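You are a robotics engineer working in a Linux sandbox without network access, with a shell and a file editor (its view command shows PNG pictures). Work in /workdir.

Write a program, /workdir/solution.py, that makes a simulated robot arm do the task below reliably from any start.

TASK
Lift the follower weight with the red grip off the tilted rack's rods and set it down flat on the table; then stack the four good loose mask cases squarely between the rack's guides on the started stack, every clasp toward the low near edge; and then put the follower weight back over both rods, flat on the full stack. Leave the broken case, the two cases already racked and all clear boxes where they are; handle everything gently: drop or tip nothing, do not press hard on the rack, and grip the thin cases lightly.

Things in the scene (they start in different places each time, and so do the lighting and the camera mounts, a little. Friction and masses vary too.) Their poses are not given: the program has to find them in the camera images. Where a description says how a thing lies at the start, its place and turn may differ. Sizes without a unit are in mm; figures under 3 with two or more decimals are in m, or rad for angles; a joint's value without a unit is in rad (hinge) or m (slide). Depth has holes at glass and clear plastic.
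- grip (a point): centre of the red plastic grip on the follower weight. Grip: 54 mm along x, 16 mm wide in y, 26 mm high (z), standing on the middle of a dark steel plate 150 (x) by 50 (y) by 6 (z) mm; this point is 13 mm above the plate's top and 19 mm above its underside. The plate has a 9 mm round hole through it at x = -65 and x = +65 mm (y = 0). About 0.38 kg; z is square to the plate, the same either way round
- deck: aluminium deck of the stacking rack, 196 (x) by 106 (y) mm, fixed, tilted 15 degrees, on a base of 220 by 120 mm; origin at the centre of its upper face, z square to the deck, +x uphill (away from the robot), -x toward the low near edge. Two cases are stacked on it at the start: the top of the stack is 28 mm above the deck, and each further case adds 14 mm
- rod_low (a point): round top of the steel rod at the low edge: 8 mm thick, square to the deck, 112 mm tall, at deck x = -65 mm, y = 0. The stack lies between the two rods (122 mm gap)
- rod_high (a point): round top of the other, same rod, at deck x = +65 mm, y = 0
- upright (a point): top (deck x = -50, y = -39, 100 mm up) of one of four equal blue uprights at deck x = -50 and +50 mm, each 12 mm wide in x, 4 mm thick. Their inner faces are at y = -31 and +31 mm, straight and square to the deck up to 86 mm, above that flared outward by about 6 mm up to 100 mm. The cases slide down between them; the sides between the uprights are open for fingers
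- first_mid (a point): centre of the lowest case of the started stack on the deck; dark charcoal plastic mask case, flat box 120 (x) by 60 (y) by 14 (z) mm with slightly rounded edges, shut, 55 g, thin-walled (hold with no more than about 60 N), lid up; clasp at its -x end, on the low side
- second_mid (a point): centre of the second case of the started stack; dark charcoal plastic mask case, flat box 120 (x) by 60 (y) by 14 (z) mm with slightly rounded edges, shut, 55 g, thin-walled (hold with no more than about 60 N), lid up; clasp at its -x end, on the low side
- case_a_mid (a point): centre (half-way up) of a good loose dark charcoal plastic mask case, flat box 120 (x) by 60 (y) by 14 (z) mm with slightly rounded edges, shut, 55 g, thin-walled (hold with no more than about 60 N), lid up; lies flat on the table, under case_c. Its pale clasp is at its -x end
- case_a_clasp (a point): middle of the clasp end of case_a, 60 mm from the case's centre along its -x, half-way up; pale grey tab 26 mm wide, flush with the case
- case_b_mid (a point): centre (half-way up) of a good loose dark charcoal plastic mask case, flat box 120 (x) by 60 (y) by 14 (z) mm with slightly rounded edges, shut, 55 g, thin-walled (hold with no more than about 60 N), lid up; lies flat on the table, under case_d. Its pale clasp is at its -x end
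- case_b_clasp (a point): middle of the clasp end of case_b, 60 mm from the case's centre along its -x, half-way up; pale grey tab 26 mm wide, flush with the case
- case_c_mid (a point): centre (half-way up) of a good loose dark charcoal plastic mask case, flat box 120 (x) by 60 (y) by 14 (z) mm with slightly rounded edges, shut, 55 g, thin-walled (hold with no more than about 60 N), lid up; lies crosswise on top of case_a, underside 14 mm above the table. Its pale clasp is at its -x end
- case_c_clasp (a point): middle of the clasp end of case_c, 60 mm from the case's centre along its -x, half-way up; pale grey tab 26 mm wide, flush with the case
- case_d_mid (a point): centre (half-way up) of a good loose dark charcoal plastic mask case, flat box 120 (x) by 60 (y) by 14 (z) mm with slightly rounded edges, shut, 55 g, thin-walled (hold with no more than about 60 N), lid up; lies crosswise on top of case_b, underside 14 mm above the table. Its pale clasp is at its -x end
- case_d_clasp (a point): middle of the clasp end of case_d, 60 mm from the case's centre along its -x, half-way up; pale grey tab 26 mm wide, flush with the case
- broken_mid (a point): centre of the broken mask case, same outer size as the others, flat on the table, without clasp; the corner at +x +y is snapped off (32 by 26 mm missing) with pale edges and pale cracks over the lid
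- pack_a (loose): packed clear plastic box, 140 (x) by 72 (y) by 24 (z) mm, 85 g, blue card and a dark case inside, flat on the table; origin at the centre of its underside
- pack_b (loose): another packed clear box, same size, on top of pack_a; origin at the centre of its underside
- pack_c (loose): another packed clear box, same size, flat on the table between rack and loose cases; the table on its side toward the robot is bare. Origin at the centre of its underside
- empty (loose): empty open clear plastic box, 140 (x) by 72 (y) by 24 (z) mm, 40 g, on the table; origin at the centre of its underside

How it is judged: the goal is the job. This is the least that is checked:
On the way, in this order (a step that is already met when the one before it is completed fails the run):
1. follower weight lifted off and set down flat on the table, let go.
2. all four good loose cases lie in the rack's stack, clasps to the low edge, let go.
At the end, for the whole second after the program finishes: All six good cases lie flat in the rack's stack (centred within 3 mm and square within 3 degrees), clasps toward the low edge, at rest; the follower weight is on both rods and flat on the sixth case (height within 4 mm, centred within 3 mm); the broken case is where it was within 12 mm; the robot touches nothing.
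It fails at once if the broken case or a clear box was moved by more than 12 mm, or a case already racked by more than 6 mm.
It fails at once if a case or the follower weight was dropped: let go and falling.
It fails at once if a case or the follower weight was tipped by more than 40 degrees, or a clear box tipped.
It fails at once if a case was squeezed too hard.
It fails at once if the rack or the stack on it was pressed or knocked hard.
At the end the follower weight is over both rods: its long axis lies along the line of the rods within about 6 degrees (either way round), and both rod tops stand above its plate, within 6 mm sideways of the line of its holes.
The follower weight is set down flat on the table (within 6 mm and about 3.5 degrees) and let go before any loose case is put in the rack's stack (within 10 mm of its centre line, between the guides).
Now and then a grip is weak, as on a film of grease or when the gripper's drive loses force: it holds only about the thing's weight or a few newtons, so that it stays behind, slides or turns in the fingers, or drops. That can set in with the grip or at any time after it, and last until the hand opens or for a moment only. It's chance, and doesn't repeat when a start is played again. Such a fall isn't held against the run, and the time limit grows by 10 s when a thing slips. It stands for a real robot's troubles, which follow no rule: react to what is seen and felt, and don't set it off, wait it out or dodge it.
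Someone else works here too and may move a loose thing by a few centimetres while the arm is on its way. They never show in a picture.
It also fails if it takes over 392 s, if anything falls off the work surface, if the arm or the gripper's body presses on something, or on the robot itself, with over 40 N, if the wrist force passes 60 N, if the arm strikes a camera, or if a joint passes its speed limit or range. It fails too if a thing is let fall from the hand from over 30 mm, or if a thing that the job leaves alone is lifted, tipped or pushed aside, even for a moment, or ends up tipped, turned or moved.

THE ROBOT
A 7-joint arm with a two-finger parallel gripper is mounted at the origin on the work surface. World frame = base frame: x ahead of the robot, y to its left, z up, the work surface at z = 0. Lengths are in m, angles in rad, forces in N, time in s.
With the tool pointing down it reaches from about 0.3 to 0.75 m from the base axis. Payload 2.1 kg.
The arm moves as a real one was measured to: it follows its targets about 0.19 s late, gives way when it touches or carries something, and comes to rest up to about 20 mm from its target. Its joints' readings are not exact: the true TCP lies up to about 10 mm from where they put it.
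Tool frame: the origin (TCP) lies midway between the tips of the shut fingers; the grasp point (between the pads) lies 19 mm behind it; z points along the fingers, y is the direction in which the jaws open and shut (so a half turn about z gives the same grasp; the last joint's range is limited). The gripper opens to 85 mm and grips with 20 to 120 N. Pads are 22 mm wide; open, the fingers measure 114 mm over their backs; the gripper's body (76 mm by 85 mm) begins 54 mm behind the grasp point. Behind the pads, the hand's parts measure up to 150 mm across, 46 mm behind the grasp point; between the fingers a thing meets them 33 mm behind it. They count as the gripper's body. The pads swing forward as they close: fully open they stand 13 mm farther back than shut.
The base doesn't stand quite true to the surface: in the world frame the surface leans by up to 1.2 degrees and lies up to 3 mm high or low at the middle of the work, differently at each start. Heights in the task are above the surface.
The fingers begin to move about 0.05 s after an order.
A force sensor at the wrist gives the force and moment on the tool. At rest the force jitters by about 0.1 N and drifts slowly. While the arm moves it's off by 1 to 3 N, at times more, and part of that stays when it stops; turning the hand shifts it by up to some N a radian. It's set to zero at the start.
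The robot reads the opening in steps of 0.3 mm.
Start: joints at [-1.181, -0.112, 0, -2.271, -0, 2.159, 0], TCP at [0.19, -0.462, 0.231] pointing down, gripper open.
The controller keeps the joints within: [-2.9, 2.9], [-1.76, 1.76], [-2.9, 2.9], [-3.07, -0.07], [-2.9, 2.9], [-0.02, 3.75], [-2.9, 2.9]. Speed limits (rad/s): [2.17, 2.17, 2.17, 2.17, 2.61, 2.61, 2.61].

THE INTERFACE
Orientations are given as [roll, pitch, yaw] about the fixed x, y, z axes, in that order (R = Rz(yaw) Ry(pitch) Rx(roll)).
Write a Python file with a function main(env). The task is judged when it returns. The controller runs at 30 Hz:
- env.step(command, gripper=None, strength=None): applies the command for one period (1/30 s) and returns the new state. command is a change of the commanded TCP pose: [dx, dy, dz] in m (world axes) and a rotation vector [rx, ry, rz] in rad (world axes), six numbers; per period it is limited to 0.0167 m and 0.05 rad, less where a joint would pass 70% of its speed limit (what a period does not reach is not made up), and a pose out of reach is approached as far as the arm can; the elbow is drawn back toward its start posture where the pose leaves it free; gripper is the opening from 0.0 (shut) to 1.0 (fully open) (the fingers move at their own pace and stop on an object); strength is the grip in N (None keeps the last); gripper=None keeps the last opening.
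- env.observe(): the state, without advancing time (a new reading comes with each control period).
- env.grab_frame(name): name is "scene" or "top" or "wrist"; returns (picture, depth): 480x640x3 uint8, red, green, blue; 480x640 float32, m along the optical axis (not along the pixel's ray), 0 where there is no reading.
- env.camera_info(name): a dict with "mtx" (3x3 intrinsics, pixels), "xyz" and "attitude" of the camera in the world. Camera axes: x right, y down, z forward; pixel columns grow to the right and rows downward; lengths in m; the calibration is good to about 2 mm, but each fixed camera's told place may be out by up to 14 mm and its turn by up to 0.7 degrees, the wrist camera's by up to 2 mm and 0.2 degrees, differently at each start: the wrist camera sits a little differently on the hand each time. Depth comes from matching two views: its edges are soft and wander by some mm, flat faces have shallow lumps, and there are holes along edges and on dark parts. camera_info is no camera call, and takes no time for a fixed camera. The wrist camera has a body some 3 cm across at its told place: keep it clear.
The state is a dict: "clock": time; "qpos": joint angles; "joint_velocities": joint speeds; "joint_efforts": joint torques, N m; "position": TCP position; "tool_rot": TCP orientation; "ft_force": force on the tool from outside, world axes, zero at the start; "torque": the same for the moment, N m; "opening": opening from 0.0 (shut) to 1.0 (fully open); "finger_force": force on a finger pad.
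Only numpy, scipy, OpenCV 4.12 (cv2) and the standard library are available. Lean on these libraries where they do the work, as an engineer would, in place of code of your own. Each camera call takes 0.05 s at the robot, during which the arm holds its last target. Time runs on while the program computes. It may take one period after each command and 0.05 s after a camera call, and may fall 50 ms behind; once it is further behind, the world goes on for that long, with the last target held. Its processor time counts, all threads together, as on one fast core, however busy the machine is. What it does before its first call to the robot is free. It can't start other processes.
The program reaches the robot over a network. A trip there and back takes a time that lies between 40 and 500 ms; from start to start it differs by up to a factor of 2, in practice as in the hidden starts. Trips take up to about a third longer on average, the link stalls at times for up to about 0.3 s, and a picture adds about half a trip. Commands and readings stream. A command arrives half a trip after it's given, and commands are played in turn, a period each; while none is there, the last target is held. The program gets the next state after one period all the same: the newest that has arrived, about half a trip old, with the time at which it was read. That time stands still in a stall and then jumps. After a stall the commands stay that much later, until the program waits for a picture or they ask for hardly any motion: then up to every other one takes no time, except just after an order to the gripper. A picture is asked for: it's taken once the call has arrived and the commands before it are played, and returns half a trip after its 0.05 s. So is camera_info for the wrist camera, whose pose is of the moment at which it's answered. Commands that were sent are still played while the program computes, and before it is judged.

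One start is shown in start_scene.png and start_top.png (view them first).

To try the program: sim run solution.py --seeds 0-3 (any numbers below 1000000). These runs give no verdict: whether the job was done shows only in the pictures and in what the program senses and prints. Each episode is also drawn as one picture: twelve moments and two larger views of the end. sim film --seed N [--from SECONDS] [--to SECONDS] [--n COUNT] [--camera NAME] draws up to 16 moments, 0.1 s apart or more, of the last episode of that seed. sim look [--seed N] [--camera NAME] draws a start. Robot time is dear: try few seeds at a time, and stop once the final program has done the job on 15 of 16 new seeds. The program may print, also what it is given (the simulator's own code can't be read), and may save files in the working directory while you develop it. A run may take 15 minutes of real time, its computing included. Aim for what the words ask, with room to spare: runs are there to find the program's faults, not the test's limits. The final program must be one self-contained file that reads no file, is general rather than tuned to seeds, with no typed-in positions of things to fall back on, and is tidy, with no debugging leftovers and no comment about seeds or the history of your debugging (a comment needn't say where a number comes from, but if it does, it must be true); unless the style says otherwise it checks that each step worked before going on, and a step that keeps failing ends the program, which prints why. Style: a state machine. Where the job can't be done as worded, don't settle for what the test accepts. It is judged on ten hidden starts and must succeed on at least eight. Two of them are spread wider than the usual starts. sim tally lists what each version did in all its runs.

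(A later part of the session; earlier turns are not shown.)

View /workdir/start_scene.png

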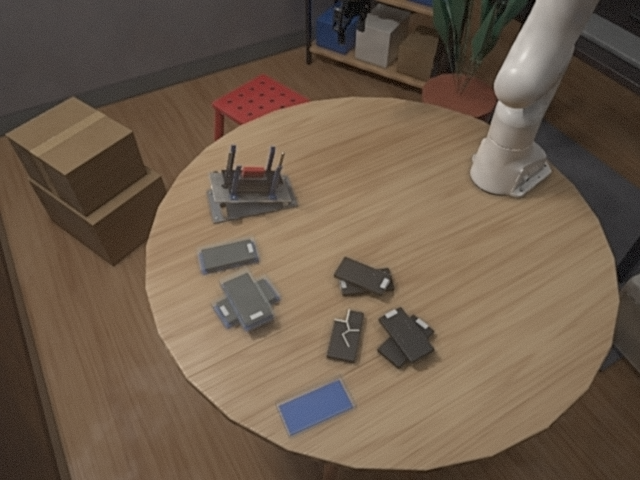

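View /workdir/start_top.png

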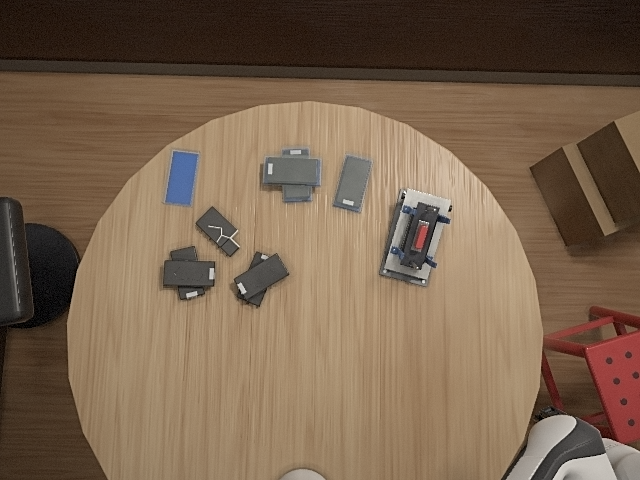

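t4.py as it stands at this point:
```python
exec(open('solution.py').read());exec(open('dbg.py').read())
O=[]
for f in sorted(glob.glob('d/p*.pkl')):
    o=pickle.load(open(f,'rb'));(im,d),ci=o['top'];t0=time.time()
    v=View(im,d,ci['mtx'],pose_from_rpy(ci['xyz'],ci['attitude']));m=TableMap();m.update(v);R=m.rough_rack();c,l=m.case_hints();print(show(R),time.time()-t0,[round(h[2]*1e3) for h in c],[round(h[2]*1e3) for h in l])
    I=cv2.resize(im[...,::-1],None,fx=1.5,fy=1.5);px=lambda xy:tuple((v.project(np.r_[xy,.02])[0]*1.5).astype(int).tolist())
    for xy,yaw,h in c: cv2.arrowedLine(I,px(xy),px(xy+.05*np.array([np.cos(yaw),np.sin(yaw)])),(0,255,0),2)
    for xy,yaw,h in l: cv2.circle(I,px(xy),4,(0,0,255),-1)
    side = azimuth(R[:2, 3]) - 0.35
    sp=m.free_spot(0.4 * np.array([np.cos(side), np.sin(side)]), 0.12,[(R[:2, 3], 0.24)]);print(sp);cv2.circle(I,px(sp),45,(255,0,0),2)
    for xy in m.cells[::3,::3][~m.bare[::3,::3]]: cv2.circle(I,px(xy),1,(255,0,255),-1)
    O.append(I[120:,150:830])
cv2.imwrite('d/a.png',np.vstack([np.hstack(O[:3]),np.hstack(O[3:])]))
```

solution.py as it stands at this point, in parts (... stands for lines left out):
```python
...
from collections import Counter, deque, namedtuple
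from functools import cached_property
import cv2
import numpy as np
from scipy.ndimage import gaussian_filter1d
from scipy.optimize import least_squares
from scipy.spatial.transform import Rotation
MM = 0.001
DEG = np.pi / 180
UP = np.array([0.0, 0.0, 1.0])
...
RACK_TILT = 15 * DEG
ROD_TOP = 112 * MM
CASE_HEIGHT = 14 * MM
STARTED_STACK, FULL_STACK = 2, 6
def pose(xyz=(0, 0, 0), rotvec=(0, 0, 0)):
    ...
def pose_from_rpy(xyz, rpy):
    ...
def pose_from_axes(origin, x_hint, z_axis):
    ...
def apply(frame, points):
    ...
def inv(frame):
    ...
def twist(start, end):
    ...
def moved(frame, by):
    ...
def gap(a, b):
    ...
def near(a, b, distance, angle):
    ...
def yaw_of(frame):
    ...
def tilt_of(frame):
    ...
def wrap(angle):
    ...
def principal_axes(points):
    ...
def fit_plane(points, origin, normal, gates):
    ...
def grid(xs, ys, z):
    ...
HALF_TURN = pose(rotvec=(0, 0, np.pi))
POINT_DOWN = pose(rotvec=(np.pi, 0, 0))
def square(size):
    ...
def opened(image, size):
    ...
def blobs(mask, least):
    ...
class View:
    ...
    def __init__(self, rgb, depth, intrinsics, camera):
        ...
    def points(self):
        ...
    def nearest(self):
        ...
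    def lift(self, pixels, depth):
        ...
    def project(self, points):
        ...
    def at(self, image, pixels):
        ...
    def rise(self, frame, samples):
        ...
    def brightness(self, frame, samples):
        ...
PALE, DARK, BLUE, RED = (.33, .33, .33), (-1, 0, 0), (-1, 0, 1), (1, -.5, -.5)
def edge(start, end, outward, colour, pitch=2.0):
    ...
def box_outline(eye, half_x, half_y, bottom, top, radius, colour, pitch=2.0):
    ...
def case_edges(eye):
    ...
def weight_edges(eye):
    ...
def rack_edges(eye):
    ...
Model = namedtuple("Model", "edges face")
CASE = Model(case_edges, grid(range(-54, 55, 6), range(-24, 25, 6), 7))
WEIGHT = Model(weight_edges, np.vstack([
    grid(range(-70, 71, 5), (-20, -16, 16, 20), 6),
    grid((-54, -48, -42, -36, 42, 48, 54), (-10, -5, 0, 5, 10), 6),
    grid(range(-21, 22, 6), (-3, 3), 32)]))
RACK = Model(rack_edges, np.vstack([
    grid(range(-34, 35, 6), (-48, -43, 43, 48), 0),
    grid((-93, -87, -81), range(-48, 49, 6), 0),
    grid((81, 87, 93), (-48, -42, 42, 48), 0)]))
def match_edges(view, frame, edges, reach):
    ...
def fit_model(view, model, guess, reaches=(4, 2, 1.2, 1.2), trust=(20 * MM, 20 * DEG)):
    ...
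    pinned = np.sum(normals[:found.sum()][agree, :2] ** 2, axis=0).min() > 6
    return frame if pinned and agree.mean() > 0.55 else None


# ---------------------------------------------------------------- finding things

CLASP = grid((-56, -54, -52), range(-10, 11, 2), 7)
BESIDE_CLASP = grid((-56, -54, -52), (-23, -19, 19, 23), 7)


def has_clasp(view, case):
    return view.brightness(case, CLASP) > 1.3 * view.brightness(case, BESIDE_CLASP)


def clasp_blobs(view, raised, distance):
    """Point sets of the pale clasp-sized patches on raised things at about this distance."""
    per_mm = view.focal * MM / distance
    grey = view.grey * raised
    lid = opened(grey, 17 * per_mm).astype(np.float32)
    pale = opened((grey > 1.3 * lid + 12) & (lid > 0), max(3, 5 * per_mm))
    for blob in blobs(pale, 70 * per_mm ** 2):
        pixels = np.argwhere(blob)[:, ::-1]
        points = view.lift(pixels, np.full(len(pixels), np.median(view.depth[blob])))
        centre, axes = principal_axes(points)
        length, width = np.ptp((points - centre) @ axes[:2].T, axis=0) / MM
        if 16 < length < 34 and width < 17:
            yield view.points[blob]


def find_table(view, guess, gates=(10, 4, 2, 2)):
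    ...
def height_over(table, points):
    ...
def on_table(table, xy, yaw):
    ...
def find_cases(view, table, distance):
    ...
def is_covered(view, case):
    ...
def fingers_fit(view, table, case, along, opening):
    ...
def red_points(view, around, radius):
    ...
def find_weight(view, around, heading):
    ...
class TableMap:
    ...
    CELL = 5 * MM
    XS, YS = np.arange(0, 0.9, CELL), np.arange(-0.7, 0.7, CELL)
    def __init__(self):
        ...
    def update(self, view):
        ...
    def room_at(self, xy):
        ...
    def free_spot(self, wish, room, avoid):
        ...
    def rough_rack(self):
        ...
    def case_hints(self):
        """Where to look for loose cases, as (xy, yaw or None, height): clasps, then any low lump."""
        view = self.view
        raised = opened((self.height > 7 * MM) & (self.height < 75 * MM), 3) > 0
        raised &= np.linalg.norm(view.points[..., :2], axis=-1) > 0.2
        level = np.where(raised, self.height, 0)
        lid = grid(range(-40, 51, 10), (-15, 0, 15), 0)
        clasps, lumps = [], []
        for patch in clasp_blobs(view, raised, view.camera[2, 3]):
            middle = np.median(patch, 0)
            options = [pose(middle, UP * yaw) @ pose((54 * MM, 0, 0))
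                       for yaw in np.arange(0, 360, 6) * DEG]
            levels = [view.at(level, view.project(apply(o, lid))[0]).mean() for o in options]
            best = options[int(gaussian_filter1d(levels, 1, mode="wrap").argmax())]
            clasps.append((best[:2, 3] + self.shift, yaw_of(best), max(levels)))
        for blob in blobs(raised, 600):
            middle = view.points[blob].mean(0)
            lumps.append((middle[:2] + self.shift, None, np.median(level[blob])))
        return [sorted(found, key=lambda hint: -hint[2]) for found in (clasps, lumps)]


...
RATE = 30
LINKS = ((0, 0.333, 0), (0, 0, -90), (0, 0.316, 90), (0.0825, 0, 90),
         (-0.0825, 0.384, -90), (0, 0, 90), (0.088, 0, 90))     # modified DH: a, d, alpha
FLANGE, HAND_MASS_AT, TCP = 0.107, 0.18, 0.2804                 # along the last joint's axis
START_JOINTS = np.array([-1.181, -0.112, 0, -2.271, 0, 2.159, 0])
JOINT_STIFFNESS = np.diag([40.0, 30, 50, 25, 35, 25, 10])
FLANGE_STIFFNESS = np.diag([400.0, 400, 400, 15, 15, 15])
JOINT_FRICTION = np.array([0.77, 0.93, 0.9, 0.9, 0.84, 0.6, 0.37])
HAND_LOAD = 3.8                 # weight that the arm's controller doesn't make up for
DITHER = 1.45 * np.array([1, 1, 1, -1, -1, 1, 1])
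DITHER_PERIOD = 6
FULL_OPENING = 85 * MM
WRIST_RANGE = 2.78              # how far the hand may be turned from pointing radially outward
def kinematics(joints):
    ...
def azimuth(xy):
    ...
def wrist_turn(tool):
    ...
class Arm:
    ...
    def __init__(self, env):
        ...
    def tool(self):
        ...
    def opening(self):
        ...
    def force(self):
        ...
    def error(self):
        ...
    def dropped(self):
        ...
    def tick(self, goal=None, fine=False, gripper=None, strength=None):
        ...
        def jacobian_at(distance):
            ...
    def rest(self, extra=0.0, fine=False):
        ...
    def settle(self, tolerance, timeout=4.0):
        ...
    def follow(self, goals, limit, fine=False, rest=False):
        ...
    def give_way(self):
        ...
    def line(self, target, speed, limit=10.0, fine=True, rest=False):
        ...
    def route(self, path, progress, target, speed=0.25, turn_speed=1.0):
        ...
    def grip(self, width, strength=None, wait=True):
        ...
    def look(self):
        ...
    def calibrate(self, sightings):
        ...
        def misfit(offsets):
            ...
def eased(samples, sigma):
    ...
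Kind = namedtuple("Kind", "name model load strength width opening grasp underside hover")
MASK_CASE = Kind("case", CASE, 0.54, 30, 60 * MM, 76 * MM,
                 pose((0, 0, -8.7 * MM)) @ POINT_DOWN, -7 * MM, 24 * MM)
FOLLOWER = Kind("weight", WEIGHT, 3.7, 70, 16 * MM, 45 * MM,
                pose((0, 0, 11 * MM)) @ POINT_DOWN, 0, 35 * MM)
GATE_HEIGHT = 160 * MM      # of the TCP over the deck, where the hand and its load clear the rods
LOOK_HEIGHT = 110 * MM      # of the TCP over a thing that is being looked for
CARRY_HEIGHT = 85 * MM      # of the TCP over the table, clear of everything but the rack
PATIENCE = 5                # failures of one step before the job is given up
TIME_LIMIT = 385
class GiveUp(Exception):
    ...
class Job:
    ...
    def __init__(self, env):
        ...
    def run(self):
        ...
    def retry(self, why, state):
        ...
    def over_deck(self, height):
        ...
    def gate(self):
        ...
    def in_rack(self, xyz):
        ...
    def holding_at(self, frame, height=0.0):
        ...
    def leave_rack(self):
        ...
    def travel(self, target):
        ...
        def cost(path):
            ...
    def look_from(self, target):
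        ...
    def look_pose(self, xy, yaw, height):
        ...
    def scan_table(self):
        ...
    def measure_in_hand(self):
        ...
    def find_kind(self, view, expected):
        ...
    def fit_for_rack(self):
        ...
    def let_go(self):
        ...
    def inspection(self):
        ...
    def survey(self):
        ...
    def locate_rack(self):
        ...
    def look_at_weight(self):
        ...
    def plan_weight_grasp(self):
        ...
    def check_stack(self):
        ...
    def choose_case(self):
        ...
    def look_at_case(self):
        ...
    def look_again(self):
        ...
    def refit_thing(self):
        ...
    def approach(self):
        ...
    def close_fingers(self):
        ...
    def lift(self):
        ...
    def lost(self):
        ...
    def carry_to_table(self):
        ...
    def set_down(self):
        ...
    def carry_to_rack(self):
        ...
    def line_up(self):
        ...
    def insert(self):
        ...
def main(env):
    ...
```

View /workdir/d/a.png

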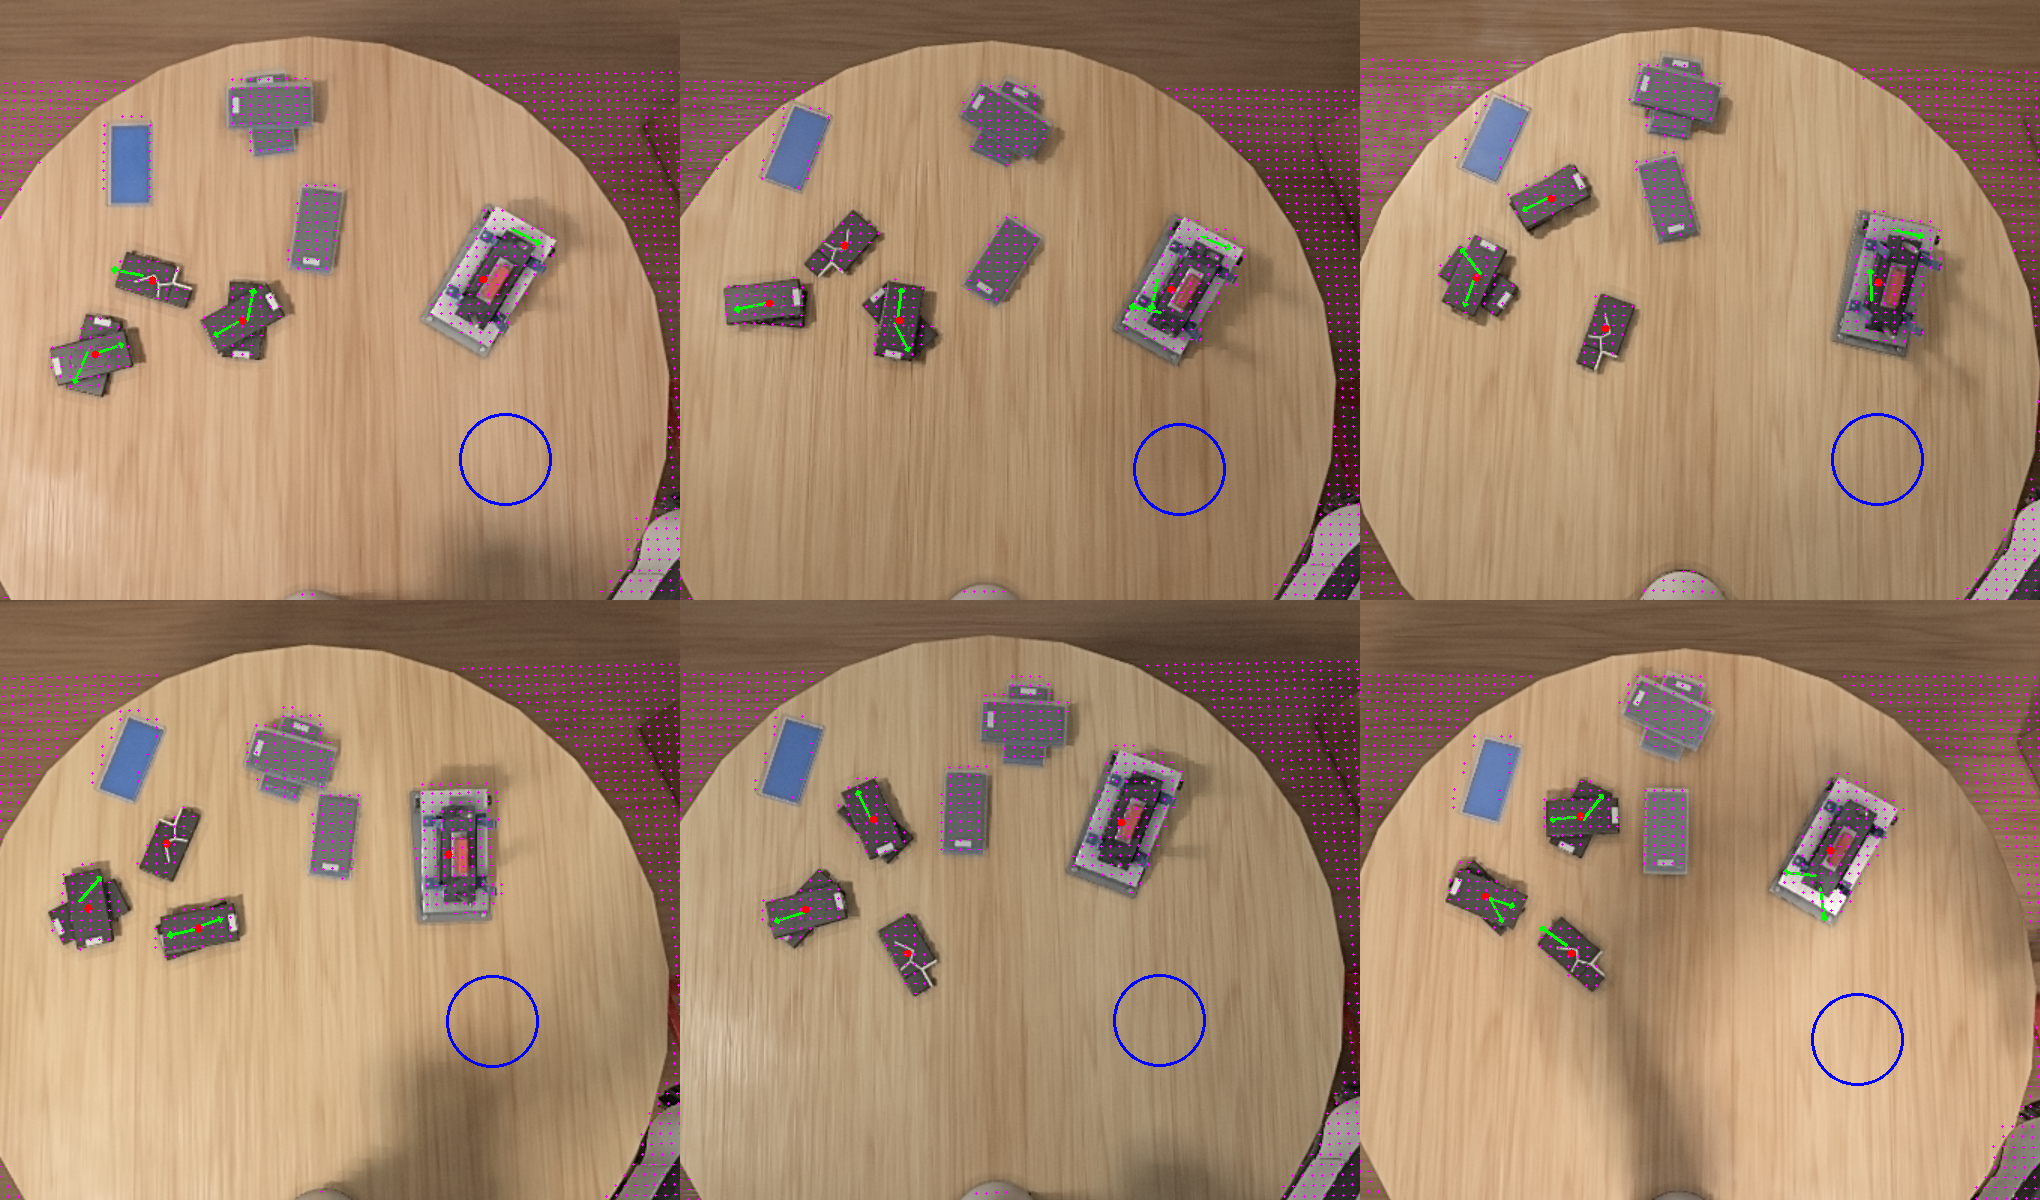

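```bash
cd /workdir; python3 - <<'E'
s=open('solution.py').read()
s=s.replace("""    grey = view.grey * raised
    lid = opened(grey, 17 * per_mm).astype(np.float32)
    pale = opened((grey > 1.3 * lid + 12) & (lid > 0), max(3, 5 * per_mm))
""","""    red, _, blue = np.moveaxis(view.rgb, -1, 0)
    pallor = np.clip(np.minimum(red, 1.6 * blue - 0.6 * red), 1, 255) * raised    # low on wood
    lid = opened(pallor, 17 * per_mm).astype(np.float32)
    pale = opened((pallor > 1.3 * lid + 25) & (lid > 0), max(3, 5 * per_mm))
""")
s=s.replace("""            clasps.append((best[:2, 3] + self.shift, yaw_of(best), max(levels)))
""","""            greys = view.at(view.grey, view.project(apply(best, CASE_MIDDLE))[0])
            cracked = np.percentile(greys, 93) > 1.5 * np.median(greys)
            if not cracked:
                clasps.append((best[:2, 3] + self.shift, yaw_of(best), max(levels)))
""")
s=s.replace("BESIDE_CLASP = ","CASE_MIDDLE = grid(range(-30, 31, 3), range(-15, 16, 3), 0)\nBESIDE_CLASP = ")
open('solution.py','w').write(s)
E
python3 t4.py | grep rpy
cat > mk.sh <<'E'
cat solution.py rec.py > dev.py
E
cat > rec.py <<'E'

_main = main
def main(env):
    import time, pickle, traceback, sys
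    log, frames, cur = [], [], {}
    class E:
        def step(s, c, g=None, f=None):
            st = env.step(c, g, f); j = cur.get('j')
            log.append((st, j.arm.goal if j else None, j.arm.offsets if j else None, j.arm.trim if j else None)); return st
        def observe(s): return env.observe()
        def camera_info(s, n): return env.camera_info(n)
        def grab_frame(s, n): return env.grab_frame(n)
    vi = View.__init__
    def vinit(s, *a):
        vi(s, *a); j = cur.get('j'); f = sys._getframe(2)
        frames.append(dict(a=a, t=env.observe()['clock'], who=f.f_code.co_name + '<' + f.f_back.f_code.co_name, tool=j.arm.tool, goal=j.arm.goal,
                           kind=j.kind and j.kind.name, **{k: getattr(j, k) for k in ('rack', 'table', 'thing', 'in_hand', 'stacked', 'grasp')}))
    View.__init__ = vinit
    ji = Job.__init__
    def jinit(s, e): ji(s, e); cur['j'] = s; print('lag', s.arm.lag)
    Job.__init__ = jinit
    if 'hook' in globals(): hook(cur)
    t0 = time.time()
    try: _main(E())
    except Exception: traceback.print_exc(file=sys.stdout)
    finally:
        n = '/workdir/d/run%d.pkl' % (int(time.time() * 1000) % 10**7)
        pickle.dump((log, frames), open(n, 'wb')); print(n, 'wall', round(time.time() - t0), 'offsets', np.round(cur['j'].arm.offsets * 1e3, 1))
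E
sh mk.sh; time sim run dev.py --seeds 0-1
```

```text
p [ 550.13 -282.79   42.84] rpy [  0.   -15.   -31.21] 0.38747239112854004 [48, 28, 28, 26, 25, 24] [47, 26, 26, 15]
p [ 547.5  -304.17   44.08] rpy [  0.   -15.   -31.27] 0.29147911071777344 [48, 47, 29, 28, 27, 26] [47, 27, 26, 13]
p [ 529.81 -320.84   40.9 ] rpy [  0.   -15.   -12.93] 0.26003050804138184 [52, 28, 27, 23] [51, 27, 24, 13]
p [ 581.36 -204.55   41.2 ] rpy [  0.   -15.     1.23] 0.21814203262329102 [54, 28, 28, 24] [48, 27, 25, 13]
p [ 627.24 -217.15   43.12] rpy [ -0.   -15.   -21.51] 0.22126412391662598 [29, 28, 24] [47, 27, 27, 12]
p [ 599.98 -241.79   44.16] rpy [  0.   -15.   -27.22] 0.2156236171722412 [28, 27, 25] [49, 26, 25, 13]
seed 0: stopped at 209.53 s: the program stopped with an error, or used up its computing time (209.53 s, 0.35 s of it while the program computed)
  peaks (forces smoothed over 0.04 s; joint_speed as a share of its limit): {'wrist_N': 6.03, 'joint_speed': 0.42}
  printed:
    Traceback (most recent call last):
      File "/workdir/dev.py", line 1225, in main
        pickle.dump((log, frames), open(n, 'wb')); print(n, 'wall', round(time.time() - t0), 'offsets', np.round(cur['j'].arm.offsets * 1e3, 1))
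        ~~~~~~~~~~~^^^^^^^^^^^^^^^^^^^^^^^^^^^^^^
    OSError: [Errno 27] File too large
    lag 12
       0.1 s  survey
       0.1 s  locate_rack
       6.1 s  plan_weight_grasp
       6.1 s  approach
      13.0 s  close_fingers
      13.6 s  lift
      18.3 s  carry_to_table
      21.5 s  set_down
      27.7 s  look_at_weight
      29.8 s  check_stack
              2 cases in the rack
      32.7 s  choose_case
      32.7 s  look_at_case
      37.4 s  approach
      45.0 s  close_fingers
      45.7 s  lift
      47.8 s  carry_to_rack
      51.5 s  line_up
      56.3 s  insert
      63.7 s  check_stack
              3 cases in the rack
      66.9 s  choose_case
      66.9 s  look_at_case
      71.8 s  approach
      79.7 s  close_fingers
      80.5 s  lift
      82.9 s  carry_to_rack
      86.4 s  line_up
      91.3 s  insert
      98.4 s  check_stack
              4 cases in the rack
     101.6 s  choose_case
     101.6 s  look_at_case
     107.2 s  approach
     115.1 s  close_fingers
     115.8 s  lift
     117.9 s  carry_to_rack
     122.5 s  line_up
     127.2 s  insert
     133.7 s  check_stack
              5 cases in the rack
     136.8 s  choose_case
     136.8 s  look_at_case
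     140.6 s  approach
     148.3 s  close_fingers
     148.9 s  lift
     151.0 s  carry_to_rack
     153.8 s  line_up
     158.4 s  insert
     164.4 s  check_stack
              6 cases in the rack
     167.3 s  look_at_weight
     170.3 s  plan_weight_grasp
     170.3 s  approach
     176.9 s  close_fingers
     177.7 s  lift
     178.9 s  lost
              the thing slipped out of the fingers
     179.6 s  look_at_weight
     181.6 s  plan_weight_grasp
     181.6 s  approach
     188.5 s  close_fingers
     189.2 s  lift
     191.3 s  carry_to_rack
     193.4 s  line_up
     200.8 s  insert
     206.7 s  look_at_weight
    Done: six cases are stacked and the follower weight lies on them.
seed 1: stopped at 236.04 s: the program stopped with an error, or used up its computing time (236.04 s, 0.57 s of it while the program computed)
  peaks (forces smoothed over 0.04 s; joint_speed as a share of its limit): {'wrist_N': 8.54, 'joint_speed': 0.54}
  printed:
    Traceback (most recent call last):
      File "/workdir/dev.py", line 1225, in main
        pickle.dump((log, frames), open(n, 'wb')); print(n, 'wall', round(time.time() - t0), 'offsets', np.round(cur['j'].arm.offsets * 1e3, 1))
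        ~~~~~~~~~~~^^^^^^^^^^^^^^^^^^^^^^^^^^^^^^
    OSError: [Errno 27] File too large
    lag 13
       0.1 s  survey
       0.1 s  locate_rack
       6.7 s  plan_weight_grasp
       6.7 s  approach
      14.2 s  close_fingers
      15.0 s  lift
      19.9 s  carry_to_table
      23.0 s  set_down
      29.4 s  look_at_weight
      31.4 s  check_stack
              2 cases in the rack
      34.4 s  choose_case
      34.4 s  look_at_case
      38.5 s  approach
      46.4 s  close_fingers
      47.0 s  lift
      48.1 s  lost
              the thing slipped out of the fingers
      49.1 s  check_stack
              2 cases in the rack
      53.0 s  choose_case
      53.0 s  look_at_case
      57.6 s  approach
      64.8 s  close_fingers
      65.4 s  lift
      67.6 s  carry_to_rack
      71.6 s  line_up
      79.0 s  insert
      86.6 s  check_stack
              3 cases in the rack
      90.0 s  choose_case
      90.0 s  look_at_case
      94.0 s  approach
     102.2 s  close_fingers
     102.8 s  lift
     105.0 s  carry_to_rack
     108.0 s  line_up
     112.9 s  insert
     120.0 s  check_stack
              4 cases in the rack
     123.3 s  choose_case
     123.3 s  look_at_case
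     128.1 s  approach
     136.2 s  close_fingers
     136.8 s  lift
     139.0 s  carry_to_rack
     143.1 s  line_up
     150.3 s  insert
     157.0 s  check_stack
              5 cases in the rack
     160.4 s  choose_case
     160.4 s  look_at_case
     164.4 s  approach
     172.6 s  close_fingers
     173.2 s  lift
     175.5 s  carry_to_rack
     178.4 s  line_up
     186.0 s  insert
     192.4 s  check_stack
              6 cases in the rack
     195.4 s  look_at_weight
     198.3 s  plan_weight_grasp
     198.3 s  approach
              the fingers didn't get around the thing
     204.5 s  look_at_weight
     206.8 s  plan_weight_grasp
     206.8 s  approach
     214.7 s  close_fingers
     215.4 s  lift
     217.6 s  carry_to_rack
     219.7 s  line_up
     227.1 s  insert
     233.1 s  look_at_weight
    Done: six cases are stacked and the follower weight lies on them.
seed 0 drawn, picture: /workdir/pics/film_11_0.png
seed 1 drawn, picture: /workdir/pics/film_11_1.png
2 run

real	10m50.649s
user	0m0.054s
sys	0m0.024s
```

View /workdir/pics/film_11_1.png

```bash
cd /workdir; wc -l solution.py p1.py p2.py; ls -la d/run*; df -h . | tail -1; sim tally; cat > sal.py <<'E'
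import pickle,glob
for f in glob.glob('d/run*.pkl'):
    u=pickle._Unpickler(open(f,'rb'))
    try:u.load()
    except Exception as e: print(e)
    st=[x for s in u.metastack+[u.stack] for x in s]
    log=st[0];fr=[x for x in st if isinstance(x,dict) and 'who' in x];print(f,len(log),len(fr),log[-1][0]['clock'])
    pickle.dump((log,fr),open(f.replace('run','sal'),'wb'))
E
python3 sal.py
```

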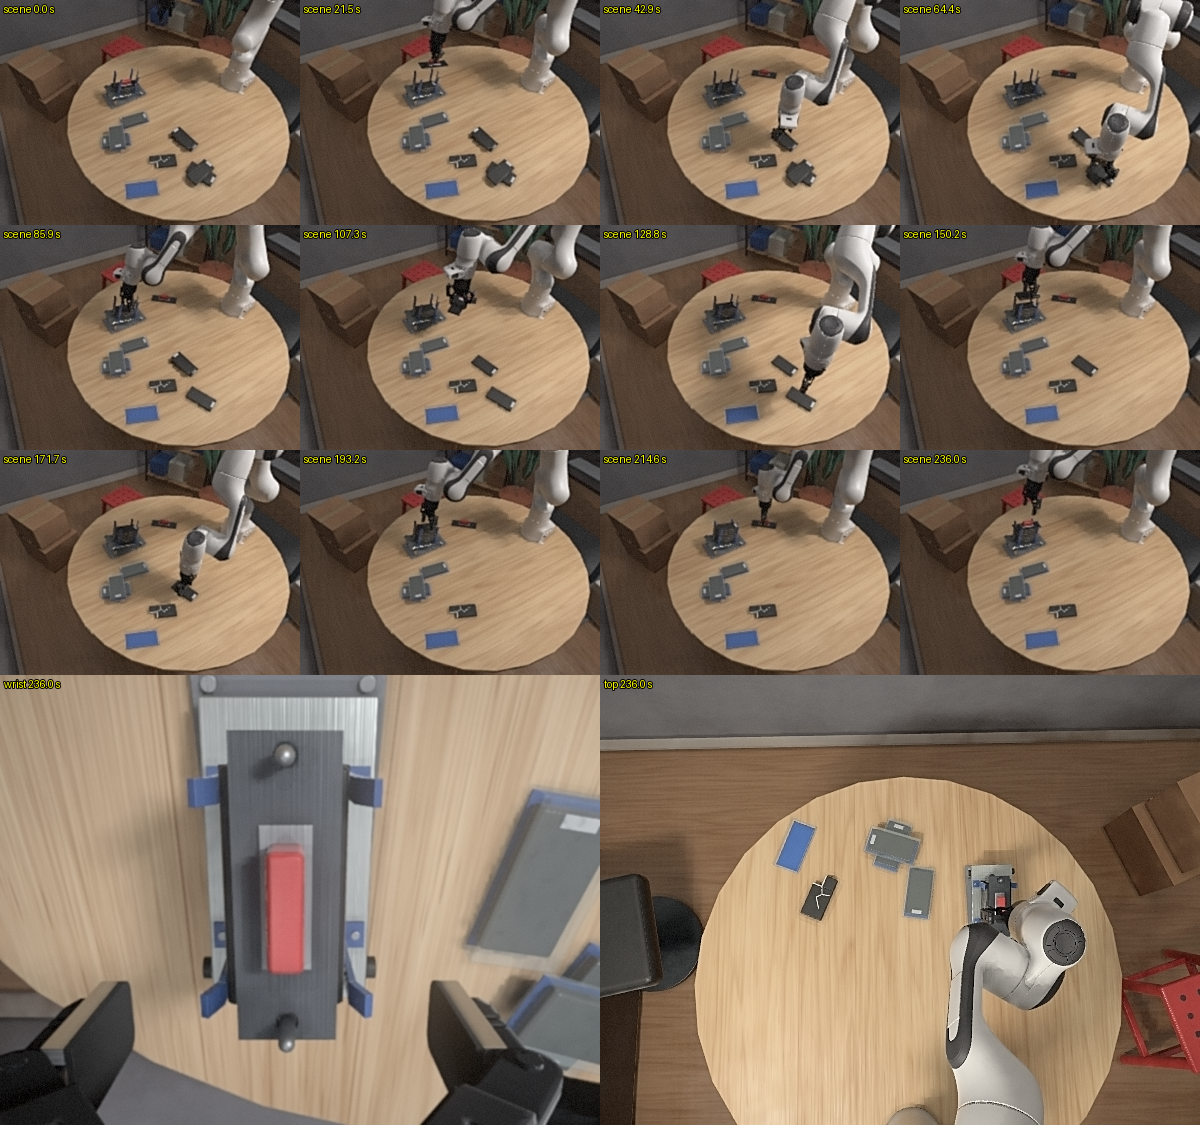

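```text
  1197 solution.py
   422 p1.py
   770 p2.py
  2389 total
-rw-r--r-- 1 agent agent 67108864 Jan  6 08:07 d/run2855522.pkl
-rw-r--r-- 1 agent agent 67108864 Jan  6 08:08 d/run2915391.pkl
/dev/vda        252G  2.1G   80G   3% /
version 1, probe.py: 6 runs, on seeds 0-5; peak wrist force 0 N, highest fall 0 mm, largest shift of a thing to be left alone 0 mm
version 2, probe2.py: 2 runs, on seeds 0-1; peak wrist force 12 N, highest fall 0 mm, largest shift of a thing to be left alone 0 mm
version 3, probe3.py: 1 runs, on seeds 2; peak wrist force 2 N, highest fall 0 mm, largest shift of a thing to be left alone 0 mm
version 4, dev.py: 2 runs, on seeds 0-1; peak wrist force 8 N, highest fall 0 mm, largest shift of a thing to be left alone 0 mm
The program as it stands hasn't run.

d/run2855522.pkl 5566 29 209.025

d/run2915391.pkl 6207 29 235.45
```

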